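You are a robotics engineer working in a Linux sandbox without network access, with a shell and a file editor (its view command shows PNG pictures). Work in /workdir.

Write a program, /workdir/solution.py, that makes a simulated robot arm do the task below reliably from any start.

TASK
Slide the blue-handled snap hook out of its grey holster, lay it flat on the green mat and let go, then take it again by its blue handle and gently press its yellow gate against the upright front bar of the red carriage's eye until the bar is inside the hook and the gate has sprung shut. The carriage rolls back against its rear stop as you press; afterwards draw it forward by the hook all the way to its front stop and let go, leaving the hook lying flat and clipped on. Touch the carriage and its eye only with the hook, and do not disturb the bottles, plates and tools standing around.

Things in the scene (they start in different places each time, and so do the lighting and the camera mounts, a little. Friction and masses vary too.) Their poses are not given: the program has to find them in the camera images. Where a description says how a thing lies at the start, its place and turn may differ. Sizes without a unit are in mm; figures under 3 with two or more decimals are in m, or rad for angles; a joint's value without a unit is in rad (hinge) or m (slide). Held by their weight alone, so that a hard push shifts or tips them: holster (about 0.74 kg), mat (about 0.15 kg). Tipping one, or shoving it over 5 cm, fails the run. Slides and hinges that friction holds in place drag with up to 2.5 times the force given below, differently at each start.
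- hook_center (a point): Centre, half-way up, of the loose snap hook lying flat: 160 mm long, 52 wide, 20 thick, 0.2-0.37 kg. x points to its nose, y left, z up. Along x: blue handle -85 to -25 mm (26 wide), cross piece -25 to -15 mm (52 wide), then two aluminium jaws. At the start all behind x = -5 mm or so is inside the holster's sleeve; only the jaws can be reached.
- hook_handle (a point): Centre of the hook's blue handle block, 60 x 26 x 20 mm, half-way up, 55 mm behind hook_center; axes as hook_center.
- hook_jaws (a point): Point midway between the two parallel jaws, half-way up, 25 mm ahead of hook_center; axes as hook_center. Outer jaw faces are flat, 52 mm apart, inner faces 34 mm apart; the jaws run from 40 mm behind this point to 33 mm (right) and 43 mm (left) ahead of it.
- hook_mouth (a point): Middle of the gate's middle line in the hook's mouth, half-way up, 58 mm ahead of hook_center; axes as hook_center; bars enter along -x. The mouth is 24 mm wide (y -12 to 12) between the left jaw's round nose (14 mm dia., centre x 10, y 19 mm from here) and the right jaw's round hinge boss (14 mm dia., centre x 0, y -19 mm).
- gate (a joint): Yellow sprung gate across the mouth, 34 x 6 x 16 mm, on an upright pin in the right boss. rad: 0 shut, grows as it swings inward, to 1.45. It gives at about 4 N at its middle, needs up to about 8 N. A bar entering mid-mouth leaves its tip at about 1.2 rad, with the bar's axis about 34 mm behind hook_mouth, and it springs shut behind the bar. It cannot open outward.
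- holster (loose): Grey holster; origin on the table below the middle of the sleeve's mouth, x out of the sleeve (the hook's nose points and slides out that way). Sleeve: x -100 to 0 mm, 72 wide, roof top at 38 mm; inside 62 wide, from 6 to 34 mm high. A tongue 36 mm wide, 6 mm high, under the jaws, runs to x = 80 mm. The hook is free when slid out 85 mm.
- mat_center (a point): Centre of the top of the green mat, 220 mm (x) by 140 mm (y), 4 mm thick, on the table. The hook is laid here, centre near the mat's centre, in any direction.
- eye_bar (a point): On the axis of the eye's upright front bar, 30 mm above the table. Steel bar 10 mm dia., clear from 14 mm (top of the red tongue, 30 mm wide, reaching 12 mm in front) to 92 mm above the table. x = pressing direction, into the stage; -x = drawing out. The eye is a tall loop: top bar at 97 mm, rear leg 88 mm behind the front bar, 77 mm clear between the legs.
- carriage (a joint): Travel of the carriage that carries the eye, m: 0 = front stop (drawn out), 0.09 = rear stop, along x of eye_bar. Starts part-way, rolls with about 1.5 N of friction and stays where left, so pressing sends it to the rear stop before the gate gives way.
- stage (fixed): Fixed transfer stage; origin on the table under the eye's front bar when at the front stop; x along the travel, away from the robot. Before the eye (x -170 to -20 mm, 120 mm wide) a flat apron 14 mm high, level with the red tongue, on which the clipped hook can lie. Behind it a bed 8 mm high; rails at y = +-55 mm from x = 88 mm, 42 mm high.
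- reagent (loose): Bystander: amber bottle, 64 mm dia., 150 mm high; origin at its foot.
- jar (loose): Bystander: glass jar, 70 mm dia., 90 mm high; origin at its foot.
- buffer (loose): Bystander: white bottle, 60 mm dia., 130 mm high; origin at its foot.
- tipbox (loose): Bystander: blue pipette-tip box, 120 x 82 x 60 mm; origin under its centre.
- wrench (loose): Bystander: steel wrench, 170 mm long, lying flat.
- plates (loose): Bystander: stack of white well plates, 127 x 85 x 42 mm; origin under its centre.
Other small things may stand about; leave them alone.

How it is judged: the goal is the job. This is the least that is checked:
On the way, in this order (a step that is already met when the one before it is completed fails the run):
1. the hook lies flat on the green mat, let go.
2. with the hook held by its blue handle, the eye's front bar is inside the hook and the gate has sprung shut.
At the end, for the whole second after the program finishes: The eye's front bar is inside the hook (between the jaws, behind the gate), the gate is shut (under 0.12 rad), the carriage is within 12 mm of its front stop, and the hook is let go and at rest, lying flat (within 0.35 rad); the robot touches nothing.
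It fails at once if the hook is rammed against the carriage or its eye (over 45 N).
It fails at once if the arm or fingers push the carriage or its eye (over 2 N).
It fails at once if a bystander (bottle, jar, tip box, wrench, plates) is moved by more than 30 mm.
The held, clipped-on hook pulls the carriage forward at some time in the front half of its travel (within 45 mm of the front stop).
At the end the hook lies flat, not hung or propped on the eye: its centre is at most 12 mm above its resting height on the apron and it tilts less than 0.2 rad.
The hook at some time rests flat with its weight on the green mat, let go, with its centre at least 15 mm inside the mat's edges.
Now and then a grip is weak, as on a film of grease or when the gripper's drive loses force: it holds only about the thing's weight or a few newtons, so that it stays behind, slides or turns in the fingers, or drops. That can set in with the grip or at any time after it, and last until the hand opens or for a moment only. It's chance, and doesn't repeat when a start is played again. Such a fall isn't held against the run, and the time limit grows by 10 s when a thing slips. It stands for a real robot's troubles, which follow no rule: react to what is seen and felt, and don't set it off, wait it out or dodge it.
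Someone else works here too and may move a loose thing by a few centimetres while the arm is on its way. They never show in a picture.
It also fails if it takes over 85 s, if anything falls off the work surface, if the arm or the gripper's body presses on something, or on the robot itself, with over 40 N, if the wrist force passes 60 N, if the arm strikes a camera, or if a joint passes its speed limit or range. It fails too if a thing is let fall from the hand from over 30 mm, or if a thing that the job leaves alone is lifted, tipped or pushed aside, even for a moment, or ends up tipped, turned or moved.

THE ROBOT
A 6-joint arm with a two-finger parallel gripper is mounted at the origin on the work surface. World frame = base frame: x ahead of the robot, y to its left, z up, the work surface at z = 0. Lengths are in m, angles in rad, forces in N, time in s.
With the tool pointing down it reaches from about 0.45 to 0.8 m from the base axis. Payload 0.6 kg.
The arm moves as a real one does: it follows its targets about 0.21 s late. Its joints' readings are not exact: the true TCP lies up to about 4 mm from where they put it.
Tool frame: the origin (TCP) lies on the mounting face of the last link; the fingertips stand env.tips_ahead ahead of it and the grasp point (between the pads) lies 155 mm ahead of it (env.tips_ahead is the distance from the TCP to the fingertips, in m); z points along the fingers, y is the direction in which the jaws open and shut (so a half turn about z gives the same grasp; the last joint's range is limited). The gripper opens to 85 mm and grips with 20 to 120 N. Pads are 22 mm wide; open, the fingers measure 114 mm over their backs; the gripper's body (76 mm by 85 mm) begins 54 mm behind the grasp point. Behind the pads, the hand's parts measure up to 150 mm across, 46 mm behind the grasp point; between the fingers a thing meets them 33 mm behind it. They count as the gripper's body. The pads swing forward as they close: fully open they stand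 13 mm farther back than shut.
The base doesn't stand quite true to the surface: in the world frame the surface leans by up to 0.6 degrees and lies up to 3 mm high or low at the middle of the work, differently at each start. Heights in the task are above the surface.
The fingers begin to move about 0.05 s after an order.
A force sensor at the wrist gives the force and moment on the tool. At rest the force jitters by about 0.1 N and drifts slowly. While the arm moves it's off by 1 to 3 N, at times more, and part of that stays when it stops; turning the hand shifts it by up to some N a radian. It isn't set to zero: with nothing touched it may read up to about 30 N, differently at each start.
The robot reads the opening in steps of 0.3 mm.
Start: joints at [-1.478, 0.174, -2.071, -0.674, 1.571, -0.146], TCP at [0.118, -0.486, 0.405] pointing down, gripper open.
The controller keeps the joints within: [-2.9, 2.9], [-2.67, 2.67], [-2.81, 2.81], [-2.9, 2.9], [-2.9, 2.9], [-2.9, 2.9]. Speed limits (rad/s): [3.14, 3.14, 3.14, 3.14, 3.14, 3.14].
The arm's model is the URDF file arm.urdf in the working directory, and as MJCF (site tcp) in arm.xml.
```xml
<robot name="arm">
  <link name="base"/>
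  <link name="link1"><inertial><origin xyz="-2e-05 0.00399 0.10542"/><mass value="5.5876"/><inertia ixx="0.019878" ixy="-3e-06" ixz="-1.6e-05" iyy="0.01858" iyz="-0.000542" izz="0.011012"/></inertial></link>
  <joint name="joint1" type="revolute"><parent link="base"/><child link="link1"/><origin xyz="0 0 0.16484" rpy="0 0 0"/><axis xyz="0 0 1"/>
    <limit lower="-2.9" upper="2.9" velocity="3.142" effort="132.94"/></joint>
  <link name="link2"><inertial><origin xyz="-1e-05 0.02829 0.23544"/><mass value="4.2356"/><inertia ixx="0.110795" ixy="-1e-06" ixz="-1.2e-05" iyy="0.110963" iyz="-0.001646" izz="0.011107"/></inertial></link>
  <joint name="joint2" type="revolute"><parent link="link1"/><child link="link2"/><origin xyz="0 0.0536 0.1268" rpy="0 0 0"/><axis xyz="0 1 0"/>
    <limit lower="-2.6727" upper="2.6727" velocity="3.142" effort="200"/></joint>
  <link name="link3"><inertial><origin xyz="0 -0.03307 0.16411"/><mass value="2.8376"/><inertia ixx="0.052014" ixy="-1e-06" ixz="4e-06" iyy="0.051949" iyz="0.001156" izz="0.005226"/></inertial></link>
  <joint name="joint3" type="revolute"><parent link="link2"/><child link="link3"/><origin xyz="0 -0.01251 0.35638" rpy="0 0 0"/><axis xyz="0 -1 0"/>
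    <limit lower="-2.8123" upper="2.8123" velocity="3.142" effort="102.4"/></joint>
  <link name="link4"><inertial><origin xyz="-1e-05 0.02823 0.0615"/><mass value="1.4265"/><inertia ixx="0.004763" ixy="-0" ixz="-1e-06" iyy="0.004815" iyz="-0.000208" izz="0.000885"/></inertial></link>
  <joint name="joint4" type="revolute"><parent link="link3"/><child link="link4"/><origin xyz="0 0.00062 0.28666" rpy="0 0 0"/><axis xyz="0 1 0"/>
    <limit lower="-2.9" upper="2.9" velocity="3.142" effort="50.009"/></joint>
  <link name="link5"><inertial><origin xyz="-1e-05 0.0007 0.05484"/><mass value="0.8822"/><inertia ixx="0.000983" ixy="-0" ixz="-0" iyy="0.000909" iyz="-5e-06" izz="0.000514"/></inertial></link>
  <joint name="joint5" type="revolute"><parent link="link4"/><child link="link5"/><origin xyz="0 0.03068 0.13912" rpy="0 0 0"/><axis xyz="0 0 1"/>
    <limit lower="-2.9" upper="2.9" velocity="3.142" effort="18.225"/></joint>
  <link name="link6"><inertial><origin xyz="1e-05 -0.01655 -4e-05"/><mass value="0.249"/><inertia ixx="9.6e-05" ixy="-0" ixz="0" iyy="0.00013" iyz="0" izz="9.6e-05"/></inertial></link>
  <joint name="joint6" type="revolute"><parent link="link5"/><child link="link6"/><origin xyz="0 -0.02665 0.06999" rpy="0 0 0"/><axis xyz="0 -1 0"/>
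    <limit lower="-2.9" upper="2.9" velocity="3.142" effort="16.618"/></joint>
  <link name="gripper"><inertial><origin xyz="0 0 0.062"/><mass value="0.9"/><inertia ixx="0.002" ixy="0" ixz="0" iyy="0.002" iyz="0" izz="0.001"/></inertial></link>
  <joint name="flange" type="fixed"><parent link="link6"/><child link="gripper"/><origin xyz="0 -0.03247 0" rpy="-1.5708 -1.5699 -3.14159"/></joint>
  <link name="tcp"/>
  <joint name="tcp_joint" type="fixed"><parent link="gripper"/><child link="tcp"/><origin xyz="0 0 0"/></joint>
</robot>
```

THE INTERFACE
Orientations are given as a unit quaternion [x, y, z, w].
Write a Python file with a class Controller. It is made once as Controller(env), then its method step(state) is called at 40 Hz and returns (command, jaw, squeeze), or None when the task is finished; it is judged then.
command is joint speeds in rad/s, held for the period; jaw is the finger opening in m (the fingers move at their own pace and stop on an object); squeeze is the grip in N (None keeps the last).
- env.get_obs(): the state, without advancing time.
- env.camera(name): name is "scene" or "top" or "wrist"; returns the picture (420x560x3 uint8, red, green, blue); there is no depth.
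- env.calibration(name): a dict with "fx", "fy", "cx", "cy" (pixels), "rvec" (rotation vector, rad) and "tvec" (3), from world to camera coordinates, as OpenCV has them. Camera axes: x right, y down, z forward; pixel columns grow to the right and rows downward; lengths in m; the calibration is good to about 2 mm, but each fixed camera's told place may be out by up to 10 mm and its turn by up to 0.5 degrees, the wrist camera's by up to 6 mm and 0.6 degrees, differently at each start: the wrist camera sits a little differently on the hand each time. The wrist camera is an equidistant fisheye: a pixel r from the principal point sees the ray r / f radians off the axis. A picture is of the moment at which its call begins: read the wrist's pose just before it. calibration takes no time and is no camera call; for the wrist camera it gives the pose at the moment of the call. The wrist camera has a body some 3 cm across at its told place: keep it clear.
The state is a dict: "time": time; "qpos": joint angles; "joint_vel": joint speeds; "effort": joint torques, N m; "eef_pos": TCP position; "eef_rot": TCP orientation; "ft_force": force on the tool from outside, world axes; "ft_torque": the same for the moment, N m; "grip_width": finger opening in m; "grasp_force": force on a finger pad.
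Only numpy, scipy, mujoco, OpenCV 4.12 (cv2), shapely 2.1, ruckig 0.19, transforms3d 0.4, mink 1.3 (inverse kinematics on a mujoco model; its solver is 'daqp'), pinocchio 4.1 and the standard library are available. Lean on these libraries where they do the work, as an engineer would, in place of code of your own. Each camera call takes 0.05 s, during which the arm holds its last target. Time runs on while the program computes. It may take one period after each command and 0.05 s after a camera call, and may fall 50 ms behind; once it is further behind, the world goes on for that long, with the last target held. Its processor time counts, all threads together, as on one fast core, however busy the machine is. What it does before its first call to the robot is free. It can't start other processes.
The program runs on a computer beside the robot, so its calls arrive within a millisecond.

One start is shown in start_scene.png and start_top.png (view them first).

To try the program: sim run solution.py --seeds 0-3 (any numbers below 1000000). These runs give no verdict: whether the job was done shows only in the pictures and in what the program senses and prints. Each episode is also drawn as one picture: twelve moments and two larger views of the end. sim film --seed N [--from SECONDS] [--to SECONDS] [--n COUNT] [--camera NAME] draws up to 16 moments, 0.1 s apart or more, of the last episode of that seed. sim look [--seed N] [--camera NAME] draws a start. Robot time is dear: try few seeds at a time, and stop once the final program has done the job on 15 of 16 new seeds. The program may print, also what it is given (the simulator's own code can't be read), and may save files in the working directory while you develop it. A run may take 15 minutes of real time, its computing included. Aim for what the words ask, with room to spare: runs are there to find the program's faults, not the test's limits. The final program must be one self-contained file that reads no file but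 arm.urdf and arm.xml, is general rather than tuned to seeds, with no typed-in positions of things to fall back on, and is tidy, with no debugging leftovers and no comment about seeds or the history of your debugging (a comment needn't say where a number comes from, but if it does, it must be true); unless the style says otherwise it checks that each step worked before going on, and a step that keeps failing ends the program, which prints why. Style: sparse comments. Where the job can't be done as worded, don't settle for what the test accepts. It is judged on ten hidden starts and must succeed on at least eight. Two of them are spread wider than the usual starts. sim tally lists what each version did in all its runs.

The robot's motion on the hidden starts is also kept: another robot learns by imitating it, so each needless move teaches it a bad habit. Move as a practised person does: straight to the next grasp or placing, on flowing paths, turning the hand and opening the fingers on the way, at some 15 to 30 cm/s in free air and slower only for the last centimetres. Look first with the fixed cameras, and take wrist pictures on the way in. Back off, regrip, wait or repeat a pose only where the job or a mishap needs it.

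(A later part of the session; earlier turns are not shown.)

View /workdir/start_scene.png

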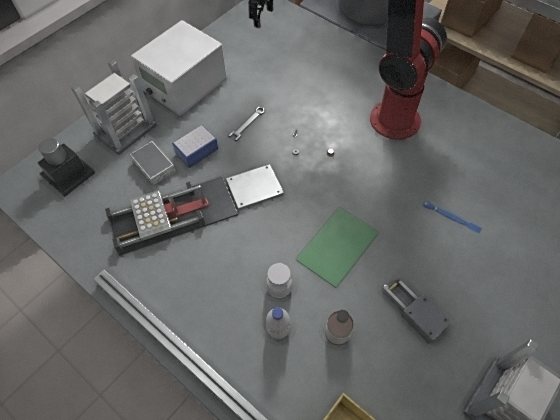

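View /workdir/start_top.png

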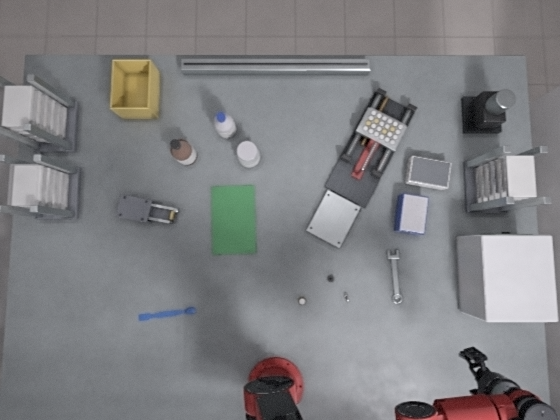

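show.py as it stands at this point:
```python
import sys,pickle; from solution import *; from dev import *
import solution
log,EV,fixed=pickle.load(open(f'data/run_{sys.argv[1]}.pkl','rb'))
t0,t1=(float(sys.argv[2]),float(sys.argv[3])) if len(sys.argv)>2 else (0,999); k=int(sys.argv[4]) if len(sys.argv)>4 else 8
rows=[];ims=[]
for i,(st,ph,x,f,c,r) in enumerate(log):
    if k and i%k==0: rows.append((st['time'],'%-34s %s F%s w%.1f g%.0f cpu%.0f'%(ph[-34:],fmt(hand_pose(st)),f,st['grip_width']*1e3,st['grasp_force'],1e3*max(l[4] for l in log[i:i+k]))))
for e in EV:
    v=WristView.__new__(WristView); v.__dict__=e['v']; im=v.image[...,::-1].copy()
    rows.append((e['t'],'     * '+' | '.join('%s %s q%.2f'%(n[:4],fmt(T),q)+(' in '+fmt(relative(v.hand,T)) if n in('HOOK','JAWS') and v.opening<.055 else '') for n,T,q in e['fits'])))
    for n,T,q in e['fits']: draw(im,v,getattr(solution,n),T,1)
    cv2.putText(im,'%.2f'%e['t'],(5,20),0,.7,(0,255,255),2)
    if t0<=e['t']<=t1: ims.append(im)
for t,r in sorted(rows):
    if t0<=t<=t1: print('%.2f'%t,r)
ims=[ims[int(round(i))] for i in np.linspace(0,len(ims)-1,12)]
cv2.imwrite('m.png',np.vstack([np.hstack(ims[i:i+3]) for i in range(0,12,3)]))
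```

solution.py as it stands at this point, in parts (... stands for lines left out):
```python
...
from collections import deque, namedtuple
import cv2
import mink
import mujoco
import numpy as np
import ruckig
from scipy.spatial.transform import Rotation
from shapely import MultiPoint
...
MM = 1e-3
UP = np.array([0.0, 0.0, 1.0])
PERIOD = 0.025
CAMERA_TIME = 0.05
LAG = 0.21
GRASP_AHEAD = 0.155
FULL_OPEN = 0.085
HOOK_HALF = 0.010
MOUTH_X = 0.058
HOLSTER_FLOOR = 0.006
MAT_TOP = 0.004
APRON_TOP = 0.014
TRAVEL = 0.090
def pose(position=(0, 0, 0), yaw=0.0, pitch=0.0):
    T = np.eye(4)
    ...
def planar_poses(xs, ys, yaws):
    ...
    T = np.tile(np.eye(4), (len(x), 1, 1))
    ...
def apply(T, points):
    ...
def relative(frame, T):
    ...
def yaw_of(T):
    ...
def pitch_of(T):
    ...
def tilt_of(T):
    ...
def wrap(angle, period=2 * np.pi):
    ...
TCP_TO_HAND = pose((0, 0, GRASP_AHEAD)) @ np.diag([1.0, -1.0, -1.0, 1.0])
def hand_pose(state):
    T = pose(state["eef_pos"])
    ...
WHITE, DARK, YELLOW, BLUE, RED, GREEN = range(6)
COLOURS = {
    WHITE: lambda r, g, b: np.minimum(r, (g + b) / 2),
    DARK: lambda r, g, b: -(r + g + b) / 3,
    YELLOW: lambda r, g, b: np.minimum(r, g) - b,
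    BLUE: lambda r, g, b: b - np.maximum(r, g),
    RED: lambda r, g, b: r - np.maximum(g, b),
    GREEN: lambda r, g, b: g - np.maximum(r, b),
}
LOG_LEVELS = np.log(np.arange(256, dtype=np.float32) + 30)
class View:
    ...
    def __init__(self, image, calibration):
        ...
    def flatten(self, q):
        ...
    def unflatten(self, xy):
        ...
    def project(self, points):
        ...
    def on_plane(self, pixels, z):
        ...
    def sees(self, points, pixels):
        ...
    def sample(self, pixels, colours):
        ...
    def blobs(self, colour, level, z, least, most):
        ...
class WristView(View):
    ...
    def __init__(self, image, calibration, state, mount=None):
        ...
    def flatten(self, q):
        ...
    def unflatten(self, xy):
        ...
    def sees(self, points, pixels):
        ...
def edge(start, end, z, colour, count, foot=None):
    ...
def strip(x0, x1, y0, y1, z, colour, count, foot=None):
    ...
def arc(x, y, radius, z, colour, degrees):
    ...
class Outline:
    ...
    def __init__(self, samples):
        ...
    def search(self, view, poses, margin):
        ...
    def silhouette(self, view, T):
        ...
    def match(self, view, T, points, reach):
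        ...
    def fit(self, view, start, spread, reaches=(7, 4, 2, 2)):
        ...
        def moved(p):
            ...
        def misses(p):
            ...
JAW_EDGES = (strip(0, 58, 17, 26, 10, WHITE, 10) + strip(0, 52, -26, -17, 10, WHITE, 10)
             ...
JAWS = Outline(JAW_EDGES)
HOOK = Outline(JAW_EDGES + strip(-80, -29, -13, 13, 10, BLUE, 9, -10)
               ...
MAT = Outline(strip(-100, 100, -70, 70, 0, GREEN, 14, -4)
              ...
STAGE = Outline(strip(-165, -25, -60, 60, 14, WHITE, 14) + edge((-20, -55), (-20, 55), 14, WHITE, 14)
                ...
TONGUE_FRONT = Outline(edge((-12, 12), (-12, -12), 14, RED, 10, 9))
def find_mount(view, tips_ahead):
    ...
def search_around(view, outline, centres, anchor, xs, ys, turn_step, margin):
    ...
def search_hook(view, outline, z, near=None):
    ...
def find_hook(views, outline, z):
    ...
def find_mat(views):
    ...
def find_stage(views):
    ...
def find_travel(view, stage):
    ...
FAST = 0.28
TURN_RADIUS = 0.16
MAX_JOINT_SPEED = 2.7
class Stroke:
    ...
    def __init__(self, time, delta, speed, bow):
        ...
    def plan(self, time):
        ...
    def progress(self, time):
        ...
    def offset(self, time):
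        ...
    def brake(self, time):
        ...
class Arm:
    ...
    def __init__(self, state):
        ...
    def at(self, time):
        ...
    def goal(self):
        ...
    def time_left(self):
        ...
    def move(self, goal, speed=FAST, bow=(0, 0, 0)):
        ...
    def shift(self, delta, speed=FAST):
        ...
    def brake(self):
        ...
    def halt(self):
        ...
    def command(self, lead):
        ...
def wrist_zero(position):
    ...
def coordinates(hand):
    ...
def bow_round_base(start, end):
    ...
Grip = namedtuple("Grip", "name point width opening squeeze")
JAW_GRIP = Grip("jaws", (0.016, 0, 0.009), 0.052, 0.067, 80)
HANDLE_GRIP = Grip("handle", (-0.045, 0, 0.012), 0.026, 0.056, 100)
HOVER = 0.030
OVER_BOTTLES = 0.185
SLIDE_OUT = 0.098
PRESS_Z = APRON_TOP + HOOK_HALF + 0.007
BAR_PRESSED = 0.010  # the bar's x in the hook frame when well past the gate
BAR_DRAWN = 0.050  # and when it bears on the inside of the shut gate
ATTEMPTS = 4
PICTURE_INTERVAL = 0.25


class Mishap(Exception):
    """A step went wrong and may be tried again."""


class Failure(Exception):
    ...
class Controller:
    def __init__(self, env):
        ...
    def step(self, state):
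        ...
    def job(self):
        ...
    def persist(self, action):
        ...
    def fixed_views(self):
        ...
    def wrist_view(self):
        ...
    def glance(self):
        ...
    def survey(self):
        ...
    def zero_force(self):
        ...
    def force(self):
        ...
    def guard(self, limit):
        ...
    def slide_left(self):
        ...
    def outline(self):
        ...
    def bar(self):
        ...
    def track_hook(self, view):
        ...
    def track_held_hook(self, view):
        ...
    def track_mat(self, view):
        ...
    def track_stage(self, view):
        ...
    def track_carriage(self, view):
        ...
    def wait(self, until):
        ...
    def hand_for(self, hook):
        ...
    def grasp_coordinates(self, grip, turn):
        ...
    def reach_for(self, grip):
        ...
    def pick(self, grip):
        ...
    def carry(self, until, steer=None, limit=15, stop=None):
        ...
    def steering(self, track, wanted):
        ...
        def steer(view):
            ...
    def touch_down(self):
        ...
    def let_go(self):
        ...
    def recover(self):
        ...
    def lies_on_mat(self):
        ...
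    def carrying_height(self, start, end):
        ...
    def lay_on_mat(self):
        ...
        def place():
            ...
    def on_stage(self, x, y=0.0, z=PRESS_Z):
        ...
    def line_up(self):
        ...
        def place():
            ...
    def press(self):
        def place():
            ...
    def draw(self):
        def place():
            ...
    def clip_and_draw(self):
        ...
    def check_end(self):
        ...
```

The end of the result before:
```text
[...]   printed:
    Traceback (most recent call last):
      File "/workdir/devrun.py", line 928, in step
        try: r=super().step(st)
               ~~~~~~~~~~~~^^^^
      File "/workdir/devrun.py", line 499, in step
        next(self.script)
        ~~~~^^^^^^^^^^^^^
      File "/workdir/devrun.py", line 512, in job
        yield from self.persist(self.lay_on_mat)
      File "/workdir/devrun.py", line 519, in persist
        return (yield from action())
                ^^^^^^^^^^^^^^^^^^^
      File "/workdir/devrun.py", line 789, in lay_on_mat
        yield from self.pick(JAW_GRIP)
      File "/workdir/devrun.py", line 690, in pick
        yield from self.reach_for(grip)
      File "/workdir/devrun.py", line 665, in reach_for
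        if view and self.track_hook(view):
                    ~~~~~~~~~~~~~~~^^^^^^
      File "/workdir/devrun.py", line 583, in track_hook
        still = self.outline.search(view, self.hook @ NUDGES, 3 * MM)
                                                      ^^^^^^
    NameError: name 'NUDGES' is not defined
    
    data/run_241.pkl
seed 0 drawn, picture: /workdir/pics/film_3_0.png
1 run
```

```bash
cd /workdir; sed -i 's/^PICTURE_INTERVAL = 0.25/&\nNUDGES = planar_poses(np.arange(-12, 13, 4) * MM, np.arange(-12, 13, 3) * MM, [-0.06, 0, 0.06])/' part2.py
cat > go.sh <<'E'
cat part1.py part2.py > solution.py; cat solution.py tail_dev.py > devrun.py; sim run devrun.py --seeds $1
E
sh go.sh 0-0; python3 show.py 241
```

View /workdir/m.png

```text
seed 0: ran (27.87 s, 0.25 s of it while the program computed)
  peaks (forces smoothed over 0.04 s; joint_speed as a share of its limit): {'wrist_N': 50.11, 'joint_speed': 0.57}
  printed:
    14.8 s: the hand met something unexpected
    18.8 s: the hand met something unexpected
    22.1 s: the hand met something unexpected
    25.0 s: the grip on the handle missed
    Stopped: clip_and_draw failed 4 times.
    data/run_241.pkl
seed 0 drawn, picture: /workdir/pics/film_4_0.png
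1 run
0.00                                    [ 117.3 -480.9  241.8] [-76.4   1.1   0.2] FNone w85.5 g0 cpu227
0.15      * MAT [485.4 157.5   4. ] [ 0.2  0.  -0. ] q1.00 | STAG [560.3 -84.7   0. ] [-23.2  -0.   -0. ] q0.96 | TONG [ 613.8 -107.6    0. ] [-23.2  -0.   -0. ] q1.00
0.54 lay_on_mat/pick/reach_for          [ 117.5 -483.   244.6] [-76.4   0.1   0. ] FNone w84.9 g0 cpu1
0.74 lay_on_mat/pick/reach_for          [ 123.8 -480.2  247.6] [-76.5  -0.8  -0.1] FNone w84.9 g0 cpu0
0.94 lay_on_mat/pick/reach_for          [ 150.1 -461.4  247.1] [-76.6  -1.1  -0.1] FNone w84.9 g0 cpu1
1.14 lay_on_mat/pick/reach_for          [ 193.  -427.4  244.4] [-76.7  -1.1   0. ] FNone w84.9 g0 cpu1
1.34 lay_on_mat/pick/reach_for          [ 238.4 -387.3  241.2] [-76.9  -1.1   0.2] FNone w84.9 g0 cpu1
1.54 lay_on_mat/pick/reach_for          [ 281.  -345.2  237.9] [-77.1  -1.1   0.3] FNone w84.9 g0 cpu1
1.74 lay_on_mat/pick/reach_for          [ 320.  -301.8  234.5] [-77.3  -1.    0.5] FNone w84.9 g0 cpu1
1.94 lay_on_mat/pick/reach_for          [ 355.5 -257.6  232. ] [-77.5  -1.1   0.7] FNone w84.9 g0 cpu1
2.14 lay_on_mat/pick/reach_for          [ 386.7 -211.8  228.1] [-77.7  -0.9   0.8] FNone w84.9 g0 cpu1
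2.34 lay_on_mat/pick/reach_for          [ 414.5 -165.4  224.6] [-77.9  -0.8   0.8] FNone w84.9 g0 cpu1
2.54 lay_on_mat/pick/reach_for          [ 438.6 -118.   221.2] [-78.1  -0.7   0.9] FNone w84.9 g0 cpu1
2.74 lay_on_mat/pick/reach_for          [459.1 -69.8 217.9] [-78.3  -0.6   1. ] FNone w84.9 g0 cpu1
2.94 lay_on_mat/pick/reach_for          [475.8 -20.5 214.5] [-78.6  -0.4   1. ] FNone w84.9 g0 cpu1
3.14 lay_on_mat/pick/reach_for          [488.8  29.7 211.1] [-78.8  -0.3   1.1] FNone w84.9 g0 cpu0
3.34 lay_on_mat/pick/reach_for          [498.5  80.9 208.2] [-79.   -0.2   1.2] FNone w84.9 g0 cpu13
3.57      * JAWS [480.  338.9  17.8] [-80.4  -0.   -0. ] q0.87
3.59 lay_on_mat/pick/reach_for          [504.7 146.1 203.8] [-79.2  -0.    1.1] FNone w84.9 g0 cpu10
3.82      * JAWS [478.4 338.2  18. ] [-79.7  -0.   -0. ] q1.00
3.84 lay_on_mat/pick/reach_for          [504.5 212.5 198.3] [-79.6   0.1   1.2] FNone w67.1 g0 cpu9
4.07      * JAWS [477.  339.3  16.7] [-79.7   0.   -0. ] q0.97
4.09 lay_on_mat/pick/reach_for          [495.2 277.7 172.7] [-79.8   0.3   1.2] FNone w67.1 g0 cpu13
4.32      * JAWS [475.9 338.5  15.6] [-79.7   0.   -0. ] q0.98
4.34 lay_on_mat/pick/reach_for          [487.7 316.9 127.9] [-79.6   0.3   1.1] FNone w67.1 g0 cpu13
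4.57      * JAWS [475.5 337.7  15.7] [-79.5   0.   -0. ] q0.93
4.59 lay_on_mat/pick/reach_for          [485.4 326.   83.7] [-79.6   0.3   1. ] F[ 0.3  0.1 -0.7] w67.1 g0 cpu13
4.82      * JAWS [475.3 337.   15.1] [-79.5  -0.   -0. ] q0.61
4.84 lay_on_mat/pick/reach_for          [484.5 326.3  56.1] [-79.6   0.3   1.1] F[-0.1 -0.4 -0.2] w67.1 g0 cpu14
5.07      * JAWS [475.1 336.4  16.7] [-79.3   0.   -0. ] q0.57
5.09 lay_on_mat/pick/reach_for          [484.2 325.2  39.3] [-79.5   0.3   1.1] F[ 0.1 -0.2 -0.4] w67.1 g0 cpu1
5.29 lay_on_mat/pick/reach_for          [484.3 324.4  33.1] [-79.5   0.3   1.1] F[ 0.2 -0.4 -0.2] w67.1 g0 cpu2
5.49 lay_on_mat/pick                    [484.9 324.3  33.4] [-79.3   0.3   1.2] F[-0.4 -0.1  0.2] w57.6 g0 cpu14
5.72      * JAWS [482.3 338.4  18.8] [-76.3   0.    0. ] q0.71 in [-14.1  -1.1 -15.6] [ 2.9 -0.3 -1.4]
5.74 lay_on_mat/carry                   [485.7 324.5  34.3] [-79.3   0.4   1.4] F[ 0.4 -0.1  0.8] w49.9 g83 cpu14
5.97      * JAWS [482.1 338.4  19. ] [-76.1   0.8  -0. ] q0.67 in [-14.3  -1.1 -15.3] [ 3.1  0.5 -1.4] | MAT [474.  153.2   3.7] [-0.6 -0.   0. ] q1.00
5.99 lay_on_mat/carry                   [485.3 323.2  34.3] [-79.2   0.4   1.3] F[1.5 2.3 1.4] w49.9 g83 cpu14
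6.22      * JAWS [483.8 325.6  19.3] [-76.4   0.4  -0.3] q0.71 in [-14.   -1.  -14.9] [ 2.8  0.1 -1.4] | MAT [474.1 153.5   3.6] [-0.6 -0.   0. ] q1.00
6.24 lay_on_mat/carry                   [489.3 302.9  34.1] [-79.2   0.3   1.1] F[0.  2.2 0.3] w49.9 g83 cpu16
6.47      * JAWS [491.5 294.7  18.1] [-75.8   2.8  -0.3] q0.73 in [-14.8  -0.9 -15.9] [ 3.4  2.6 -1.4] | MAT [474.7 153.8   3.6] [-0.5  0.   0. ] q1.00
6.49 lay_on_mat/carry                   [497.5 269.6  34. ] [-79.3   0.2   1. ] F[-0.   1.6 -2. ] w49.9 g82 cpu7
6.72      * JAWS [499.7 260.3  19.2] [-76.9  -0.4  -0.3] q0.84 in [-13.9  -1.  -14.7] [ 2.5 -0.5 -1.4]
6.74 lay_on_mat/carry                   [504.7 238.6  33.9] [-79.4   0.1   1. ] F[ 1.2  0.4 -4.3] w49.9 g82 cpu15
6.97      * HOOK [502.8 243.5  23.7] [-76.3   0.7  -0.4] q0.78 in [-14.5  -1.  -15.1] [ 2.9  0.7 -1.4] | MAT [475.3 153.7   3.5] [-0.4 -0.   0. ] q0.94
6.99 lay_on_mat/carry                   [507.1 228.   44.3] [-78.8   0.    1.1] F[ 0.8  0.2 -7.3] w49.9 g82 cpu15
7.22      * HOOK [502.9 235.9  39.7] [-72.    0.7  -0.1] q0.80 in [-14.4  -1.1 -14.7] [ 3.   0.7 -1.4] | MAT [475.6 153.7   3.8] [-0.5 -0.   0. ] q0.85
7.24 lay_on_mat/carry                   [506.6 216.5  55.9] [-71.6  -0.    1.2] F[ 0.9  1.4 -6.7] w49.9 g82 cpu17
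7.47      * HOOK [496.4 210.4  42.8] [-57.1   0.1  -0.3] q0.82 in [-14.4  -1.  -14.2] [ 2.8  0.4 -1.4] | MAT [475.9 153.8   4.1] [-0.4 -0.   0. ] q0.91
7.49 lay_on_mat/carry                   [502.7 188.   57. ] [-53.4  -0.3   1. ] F[-1.   0.9 -6.6] w49.9 g82 cpu10
7.72      * HOOK [488.6 175.8  42.2] [-37.   -0.6  -0.6] q0.71 in [-14.2  -0.8 -14.8] [ 3.  -0.1 -1.4]
7.74 lay_on_mat/carry                   [498.8 160.3  56.5] [-35.3  -0.6   0.8] F[-2.1 -0.1 -7.4] w49.9 g82 cpu1
7.94 lay_on_mat/touch_down/carry        [497.7 150.7  49.8] [-28.9  -0.7   0.7] F[-0.4  0.3 -0. ] w49.9 g82 cpu1
8.14 lay_on_mat/touch_down/carry        [496.9 148.8  42.1] [-27.4  -0.6   0.7] F[-0.5 -0.1 -0.1] w49.9 g82 cpu0
8.34 lay_on_mat/touch_down/carry        [496.1 148.4  36.9] [-27.1  -0.5   0.6] F[-0.6 -0.2  0.1] w49.9 g82 cpu1
8.54 lay_on_mat/touch_down/carry        [496.6 148.3  32.9] [-27.1  -0.6   0.7] F[-0.3 -0.2  0.4] w49.9 g82 cpu1
8.74 lay_on_mat/let_go                  [497.6 148.5  30.2] [-27.1  -0.7   0.8] F[0.8 0.2 2.5] w55.5 g0 cpu16
8.87      * HOOK [484.6 154.6  13.9] [-24.1  -0.   -0. ] q0.75
8.99 clip_and_draw/pick/reach_for/wait  [497.  148.4  30.5] [-27.1  -0.6   0.7] F[-0.5 -0.3  2.8] w67.1 g0 cpu1
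9.19 clip_and_draw/pick/reach_for       [496.2 148.1  33.9] [-27.1  -0.5   0.6] F[-0.2 -0.5  2.1] w67.1 g0 cpu14
9.32      * HOOK [484.6 154.6  13.7] [-24.1  -0.   -0. ] q0.84
9.44 clip_and_draw/pick/reach_for       [492.2 150.4  52.3] [-26.8  -0.7   0.7] F[ 0.4 -0.7  2.8] w64.4 g0 cpu13
9.57      * HOOK [484.  154.7  13.3] [-24.  -0.  -0.] q0.84
9.69 clip_and_draw/pick/reach_for       [467.4 165.   60.7] [-25.2  -0.8   0.7] F[-0.4 -0.1  0.1] w56.1 g0 cpu12
9.82      * HOOK [484.  154.2  13.4] [-24.1   0.   -0. ] q0.86
9.94 clip_and_draw/pick/reach_for       [453.1 173.4  57. ] [-24.2  -1.    0.8] F[-0.8  0.5  0.1] w56.1 g0 cpu15
10.07      * HOOK [485.  153.5  13.4] [-24.   0.  -0.] q0.94
10.19 clip_and_draw/pick/reach_for       [449.9 173.7  42.5] [-24.1  -0.9   0.6] F[-0.9  0.6 -0.1] w56.1 g0 cpu17
10.32      * HOOK [483.9 153.7  13.4] [-24.   0.  -0.] q0.82
10.44 clip_and_draw/pick/reach_for       [450.3 173.8  32.6] [-24.   -0.9   0.6] F[-0.7  0.5 -0.1] w56.1 g0 cpu2
10.64 clip_and_draw/pick                 [450.7 173.8  31.9] [-24.   -1.    0.7] F[-0.6  0.1 -0.1] w50.2 g0 cpu1
10.84 clip_and_draw/pick                 [451.  173.7  32.3] [-24.   -1.1   0.8] F[ 0.2 -0.4  0.9] w23.2 g99 cpu13
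10.99      * HOOK [486.4 156.9  13.1] [-25.4   0.    0. ] q0.70 in [ 38.8  -1.3 -19.9] [-1.5  1.1 -0.8]
11.09 clip_and_draw/line_up/carry        [451.  173.7  32.2] [-24.   -1.1   0.8] F[1.1 0.8 1.4] w23.2 g99 cpu9
11.24      * HOOK [486.8 156.6  14.1] [-25.2   2.5  -0. ] q0.79 in [ 39.4  -1.3 -18.8] [-1.3  3.6 -0.8]
11.34 clip_and_draw/line_up/carry        [447.2 173.1  33.2] [-24.   -0.5   0.4] F[-0.4  0.2 -5.4] w23.2 g98 cpu13
11.49      * HOOK [482.9 156.   21.8] [-25.2   3.3  -0.4] q0.74 in [ 39.3  -1.4 -19. ] [-1.3  3.9 -0.8] | STAG [558.5 -88.9   1.5] [-23.4  -0.    0. ] q0.44
11.59 clip_and_draw/line_up/carry        [449.2 172.8  54.4] [-24.   -0.8   0.7] F[-0.2  0.8 -4.8] w23.2 g98 cpu12
11.74      * HOOK [485.8 151.8  41.5] [-25.    3.   -0.1] q0.70 in [ 39.2  -1.4 -19. ] [-1.2  4.  -0.8] | STAG [558.3 -89.4   1.4] [-23.4  -0.    0. ] q0.54
11.84 clip_and_draw/line_up/carry        [452.5 152.6  62.3] [-23.8  -0.9   0.6] F[-0.4  0.2 -5.2] w23.2 g98 cpu12
11.99      * HOOK [491.1 118.5  44.3] [-24.8   3.2  -0.3] q0.74 in [ 39.3  -1.4 -19.1] [-1.2  4.2 -0.8] | STAG [548.  -89.6  -4.6] [-23.7  -0.    0. ] q1.00
12.09 clip_and_draw/line_up/carry        [460.4 105.   63.1] [-23.4  -1.2   0.5] F[ 0.4 -0.2 -5.6] w23.2 g98 cpu13
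12.24      * HOOK [500.1  66.8  45.2] [-24.3   2.8  -0.3] q0.74 in [ 39.4  -1.5 -19.3] [-1.1  4.2 -0.8] | STAG [548.9 -88.6  -4.8] [-23.5  -0.    0. ] q1.00
12.34 clip_and_draw/line_up/carry        [469.2  50.8  64. ] [-22.9  -1.6   0.4] F[ 0.3  0.1 -5.2] w23.2 g98 cpu11
12.49      * HOOK [508.2  12.1  44.8] [-23.5   3.1  -0.5] q0.66 in [ 39.7  -1.6 -19.8] [-0.9  4.8 -0.8] | STAG [549.9 -87.3  -3.6] [-23.9   0.   -0. ] q0.91
12.59 clip_and_draw/press/carry          [474.1  -4.5  62.4] [-22.5  -1.9   0.2] F[-0.2  0.4 -5.3] w23.2 g98 cpu13
12.74      * HOOK [509.9 -41.1  43.4] [-23.5   1.5  -0.6] q0.62 in [ 39.4  -1.6 -18.7] [-0.9  3.5 -0.8] | STAG [551.  -87.   -2.6] [-24.  -0.   0.] q0.87
12.84 clip_and_draw/press/carry          [477.1 -43.9  58.4] [-22.9  -2.1   0.1] F[-1.2 -0.8 -5.2] w23.2 g98 cpu14
12.99      * HOOK [519.4 -67.   41. ] [-24.5   2.5  -0.7] q0.77 in [ 39.2  -1.  -16.8] [-1.5  4.7 -0.8] | STAG [551.2 -86.8  -1.5] [-23.7  -0.    0. ] q0.71
13.09 clip_and_draw/press/carry          [494.2 -56.8  54.2] [-23.   -2.2   0.2] F[-0.1  0.3 -5.3] w23.2 g98 cpu11
13.24      * HOOK [537.8 -76.9  37.5] [-24.3   1.6  -0.6] q0.77 in [ 39.3  -1.2 -17.9] [-1.3  3.8 -0.8] | STAG [551.3 -86.4  -1.3] [-23.7  -0.    0. ] q0.73
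13.34 clip_and_draw/press/carry          [512.7 -66.   54.6] [-22.6  -2.3   0.1] F[-0.3 -0.1 -5. ] w23.2 g98 cpu12
13.49      * HOOK [555.2 -85.1  36.9] [-23.7   1.3  -0.6] q0.85 in [ 39.3  -1.2 -18.1] [-1.3  3.3 -0.8] | STAG [551.6 -86.2  -1.1] [-23.8   0.    0. ] q0.78
13.59 clip_and_draw/press/carry          [530.1 -74.   54.4] [-22.3  -2.1   0.1] F[-2.7  1.2 -5.8] w23.2 g98 cpu12
13.74      * HOOK [572.6 -92.9  37.8] [-23.6   1.2  -0.6] q0.84 in [ 39.3  -1.2 -18.3] [-1.3  3.4 -0.8] | STAG [564.3 -91.4  -1. ] [-23.8   0.    0. ] q0.75
13.84 clip_and_draw/press/carry          [542.5 -79.3  54.4] [-22.5  -2.    0.1] F[-7.   1.5 -4.5] w23.2 g98 cpu14
13.99      * HOOK [582.7 -97.6  36.1] [-24.   -0.9  -0.7] q0.70 in [ 39.2  -1.4 -19.5] [-1.5  1.  -0.8] | STAG [574.3 -95.6  -1.1] [-23.8   0.   -0. ] q0.68
14.09 clip_and_draw/press/carry          [555.  -86.1  54.1] [-22.7  -1.9  -0.1] F[-7.4 -0.8 -5.2] w23.2 g98 cpu12
14.24      * HOOK [ 599.4 -106.7   36.9] [-24.3  -0.8  -0.9] q0.70 in [ 39.1  -1.5 -19.3] [-1.6  1.3 -0.8] | STAG [ 591.9 -103.    -1.2] [-23.9   0.    0. ] q0.68
14.34 clip_and_draw/press/carry          [576.8 -96.2  56.2] [-22.7  -2.3  -0.1] F[-2.3 -4.  -4.9] w23.2 g98 cpu11
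14.49      * HOOK [ 622.3 -113.8   39.9] [-23.8  -0.3  -0.6] q0.72 in [ 39.1  -1.2 -18.7] [-1.3  2.2 -0.8] | STAG [ 612.9 -112.    -1.6] [-23.8   0.    0. ] q0.72
14.59 clip_and_draw/press/carry          [ 597.4 -102.8   56.4] [-22.4  -2.3   0.1] F[-0.6  0.1 -5.3] w23.2 g98 cpu13
14.74      * HOOK [ 643.1 -123.    39.1] [-23.9   0.3  -0.7] q0.70 in [ 39.2  -1.2 -18.8] [-1.5  2.6 -0.8] | STAG [ 634.  -120.8   -1.9] [-23.9   0.   -0. ] q0.62
14.84 recover/wait                       [ 610.4 -107.1   44.4] [-22.3  -0.    0.1] F[-36.4  14.2   1.2] w23.2 g99 cpu1
15.04 recover                            [ 610.  -107.3   44.7] [-22.3  -0.3   0.1] F[-17.9   8.2  -9.1] w23.2 g98 cpu1
15.24 recover                            [ 609.7 -107.6   47.6] [-22.3  -0.9   0.1] F[-13.1   5.9  -7.9] w23.2 g98 cpu0
15.44 recover                            [ 609.7 -107.5   45. ] [-22.3  -1.1   0.1] F[-18.7   7.7  -1.3] w23.2 g99 cpu2
15.64 recover/let_go                     [ 609.6 -107.5   39.8] [-22.3  -1.2   0.1] F[-28.9  10.1  13.4] w23.2 g101 cpu1
15.84 recover/let_go                     [ 612.2 -108.7   39.3] [-22.3  -1.6   0.1] F[-7.7  2.9 -5.4] w44.0 g3 cpu0
16.04 recover/wait                       [ 616.7 -110.8   45.6] [-22.4  -2.4   0.1] F[-0.1  0.  -2.1] w56.1 g0 cpu1
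16.24 recover/wait                       [ 615.8 -110.7   48.6] [-22.4  -2.1   0.1] F[-0.2  0.2 -2.8] w56.1 g0 cpu1
16.44 recover/wait                       [ 615.4 -110.6   63.3] [-22.4  -1.7   0.1] F[-0.7 -0.3 -2.6] w56.1 g0 cpu19
16.62      * HOOK [ 645.4 -124.5   23.1] [-6.7  1.2 -2.4] q0.78
16.69 clip_and_draw/pick/reach_for       [ 615.6 -110.4   76.2] [-22.4  -1.3   0.1] F[-0.5  0.2 -2.3] w56.1 g0 cpu20
16.87      * HOOK [ 645.  -124.4   23.1] [-6.8  0.9 -2.5] q0.72
16.94 clip_and_draw/pick/reach_for       [ 615.2 -110.8   77.8] [-20.9  -1.2   0.1] F[-0.1 -0.1 -2.7] w56.1 g0 cpu20
17.12      * HOOK [ 645.  -124.9   24. ] [-6.8  0.3 -5.3] q0.75
17.19 clip_and_draw/pick/reach_for       [ 610.9 -116.    77.4] [-13.4  -1.2  -0.1] F[-0.4 -0.3  0.4] w56.1 g0 cpu18
17.37      * HOOK [ 645.2 -125.1   24.2] [-6.8  0.8 -7.1] q0.75
17.44 clip_and_draw/pick/reach_for       [ 608.2 -120.    68.5] [-7.9 -1.2 -0.2] F[-1.  -0.8 -0.4] w56.1 g0 cpu23
17.62      * HOOK [ 645.  -125.2   24.6] [-6.6  1.8 -6. ] q0.70
17.69 clip_and_draw/pick/reach_for       [ 606.7 -120.    52.6] [-6.9 -1.  -0.2] F[-1.2 -0.3  0. ] w56.1 g0 cpu2
17.89 clip_and_draw/pick/reach_for       [ 607.1 -120.4   46.4] [-6.7 -1.1 -0.2] F[-0.7 -0.4 -0.1] w56.1 g0 cpu2
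18.09 clip_and_draw/pick                 [ 607.5 -120.8   46.1] [-6.6 -1.2 -0.2] F[-0.7 -0.5  0.5] w50.2 g0 cpu2
18.29 clip_and_draw/pick                 [ 607.7 -120.8   46.3] [-6.6 -1.2 -0.2] F[-3.4  0.2  3.3] w22.3 g100 cpu33
18.44      * HOOK [ 645.1 -125.8   27.1] [-6.2  4.6 -2.1] q0.69 in [ 37.3  -0.5 -20.1] [ 0.5  5.8 -1.9]
18.49      * STAG [ 636.3 -121.9   -2.2] [-23.8   0.    0. ] q0.71
18.59 clip_and_draw/press/carry          [ 607.7 -120.9   46.3] [-6.6 -1.2 -0.2] F[-2.   0.6  2.8] w22.3 g98 cpu16
18.74      * HOOK [ 645.1 -126.    27.7] [-6.   5.2 -2.1] q0.67 in [ 37.3  -0.7 -19.4] [ 0.7  6.4 -1.8] | STAG [ 636.5 -121.9   -2.1] [-23.7   0.    0. ] q0.71
18.84 recover/wait                       [ 608.  -120.8   46. ] [-7.5 -1.2 -0.3] F[-28.    7.9  22.7] w22.3 g101 cpu1
19.04 recover/let_go                     [ 607.9 -120.8   46. ] [-7.1 -1.2 -0.2] F[-19.1   4.9  16.6] w22.3 g100 cpu1
19.24 recover/let_go                     [ 608.5 -121.1   45.8] [-6.9 -1.3 -0.2] F[ 3.7 -0.1 -3.9] w46.6 g0 cpu1
19.44 recover/wait                       [ 608.3 -121.1   45.6] [-6.8 -1.2 -0.2] F[ 3.4 -0.7 -4.5] w56.1 g0 cpu1
19.64 recover/wait                       [ 607.5 -120.9   49.7] [-6.8 -1.1 -0.2] F[ 3.4 -0.3 -4.8] w56.1 g0 cpu0
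19.84 recover/wait                       [ 608.3 -121.2   66.1] [-6.8 -1.3 -0.2] F[ 3.1 -1.  -4.5] w56.1 g0 cpu16
19.99      * HOOK [ 645.7 -125.2   22.6] [-7.  2. -3.] q0.80
20.09 clip_and_draw/pick/reach_for       [ 607.8 -121.    76.4] [-6.8 -1.2 -0.2] F[ 3.7 -0.5 -4.5] w56.1 g0 cpu19
20.24      * HOOK [ 645.6 -125.1   22.8] [-7.1  1.9 -2.3] q0.77
20.34 clip_and_draw/pick/reach_for       [ 607.4 -120.9   77.1] [-6.9 -1.1 -0.2] F[ 0.1 -0.3 -0.1] w56.1 g0 cpu22
20.49      * HOOK [ 645.3 -125.    22.5] [-7.1  1.9 -1.6] q0.72
20.59 clip_and_draw/pick/reach_for       [ 607.7 -121.    73.4] [-7.  -1.2 -0.2] F[ 0.2 -0.1  0.2] w56.1 g0 cpu18
20.74      * HOOK [ 645.6 -125.3   22.8] [-7.   1.6 -2.8] q0.77
20.84 clip_and_draw/pick/reach_for       [ 607.4 -120.9   58.1] [-7.1 -1.1 -0.2] F[-0.2 -0.3 -0. ] w56.1 g0 cpu20
20.99      * HOOK [ 645.2 -125.3   23.4] [-7.2  1.8 -1.9] q0.68
21.09 clip_and_draw/pick/reach_for       [ 607.5 -121.3   46. ] [-7.  -1.  -0.2] F[ 0.1 -0.3 -0.2] w56.1 g0 cpu1
21.29 clip_and_draw/pick                 [ 608.  -121.5   45.1] [-7.1 -1.2 -0.2] F[0.1 0.2 0.2] w56.1 g0 cpu1
21.49 clip_and_draw/pick                 [ 608.1 -121.6   45.1] [-7.2 -1.2 -0.2] F[-0.7 -0.5  0.5] w27.6 g1 cpu28
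21.69      * HOOK [ 645.9 -125.9   24. ] [-6.2  6.1  2.5] q0.70 in [ 37.5   0.5 -22.3] [1.  7.4 2.8]
21.74      * STAG [ 634.9 -121.3   -2.2] [-23.7   0.    0. ] q0.71
21.79 clip_and_draw/press/carry          [ 608.2 -121.5   45.6] [-7.2 -1.3 -0.2] F[-1.6  0.9  2.4] w22.3 g98 cpu12
21.99      * HOOK [ 646.  -125.9   24.1] [-6.3  6.7  2.6] q0.69 in [ 37.6   0.6 -22.3] [1.1 7.9 2.8] | STAG [ 634.8 -121.3   -2.2] [-23.7   0.    0. ] q0.71
22.04 clip_and_draw/press/carry          [ 608.3 -121.4   45.4] [-7.8 -1.3 -0.3] F[-14.2   4.1  12.9] w22.3 g100 cpu1
22.24 recover/wait                       [ 608.4 -121.4   45.2] [-8.1 -1.3 -0.3] F[-28.    7.9  24.5] w22.3 g101 cpu1
22.44 recover/let_go                     [ 608.1 -121.9   44.1] [-7.8 -1.2 -0.2] F[ 4.4 -0.1 -6.7] w35.6 g0 cpu1
22.64 recover/wait                       [ 609.  -122.    44.8] [-7.6 -1.4 -0.2] F[ 4.7 -1.5 -5.3] w56.1 g0 cpu1
22.84 recover/wait                       [ 608.4 -121.7   45.5] [-7.6 -1.2 -0.2] F[ 4.9 -0.8 -6. ] w56.1 g0 cpu1
23.04 recover/wait                       [ 608.6 -121.7   58.6] [-7.6 -1.2 -0.2] F[ 4.4 -1.1 -5.5] w56.1 g0 cpu20
23.27      * HOOK [ 645.4 -126.2   22.8] [-8.   1.7 -2.1] q0.76
23.29 clip_and_draw/pick/reach_for       [ 608.9 -121.9   75.3] [-7.6 -1.3 -0.2] F[ 4.7 -1.  -4.9] w56.1 g0 cpu21
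23.52      * HOOK [ 645.4 -126.1   22.7] [-8.   1.8 -1.9] q0.77
23.54 clip_and_draw/pick/reach_for       [ 607.8 -121.5   77.2] [-7.7 -1.1 -0.2] F[-0.  -0.1  0. ] w56.1 g0 cpu19
23.77      * HOOK [ 645.5 -126.1   22.7] [-8.   1.9 -2.5] q0.81
23.79 clip_and_draw/pick/reach_for       [ 608.2 -121.6   76.9] [-7.9 -1.3 -0.2] F[ 0.1 -0.1  0.4] w56.1 g0 cpu16
24.02      * HOOK [ 645.2 -126.2   22.7] [-8.   1.5 -2.1] q0.77
24.04 clip_and_draw/pick/reach_for       [ 607.3 -121.4   62.5] [-8.  -1.  -0.2] F[-0.2 -0.  -0.1] w56.1 g0 cpu21
24.27      * HOOK [ 645.3 -126.2   24.6] [-7.7  4.9 -0.2] q0.72
24.29 clip_and_draw/pick/reach_for       [ 607.4 -121.4   48.5] [-8.  -1.1 -0.2] F[ 0.2 -0.2  0.2] w56.1 g0 cpu1
24.49 clip_and_draw/pick/reach_for       [ 607.6 -121.7   44.6] [-8.  -0.9 -0.2] F[-0.5 -0.1  0.2] w56.1 g0 cpu1
24.69 clip_and_draw/pick                 [ 607.8 -122.3   44.8] [-7.9  1.4 -0.2] F[-0.5  0.2 -0. ] w38.9 g0 cpu0
24.89 clip_and_draw/pick                 [ 608.6 -122.7   47.1] [-7.8  3.2 -0.2] F[ 0.3 -0.3 -0.8] w22.0 g98 cpu4
24.97      * 
25.14 recover/wait                       [ 608.4 -122.5   47.7] [-7.7  3.7 -0.2] F[ 0.2 -0.6 -0.7] w22.0 g98 cpu1
25.34 recover                            [ 608.4 -122.5   47.8] [-7.7  3.8 -0.2] F[-0.  -0.3 -0.8] w22.0 g98 cpu0
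25.54 recover/let_go                     [ 609.2 -122.6   46.9] [-7.7  3.6 -0.2] F[-6.3  1.4  9.1] w22.0 g100 cpu1
25.74 recover/let_go                     [ 608.9 -122.4   44.7] [-7.7  3.8 -0.2] F[-0.5  0.2  0.1] w42.8 g0 cpu1
25.94 recover/wait                       [ 608.9 -122.2   45.9] [-7.7  3.8 -0.2] F[0.  0.  0.2] w56.1 g0 cpu1
26.14 recover/wait                       [ 608.4 -121.7   49.3] [-7.7  3.3 -0.2] F[ 0.2 -0.3 -0.6] w56.1 g0 cpu1
26.34 recover/wait                       [ 608.8 -122.3   64.4] [-7.7  1.  -0.2] F[-0.1 -0.5  0. ] w56.1 g0 cpu17
26.52      * HOOK [ 645.3 -126.9   22.6] [-8.1  1.9 -1.9] q0.77
```

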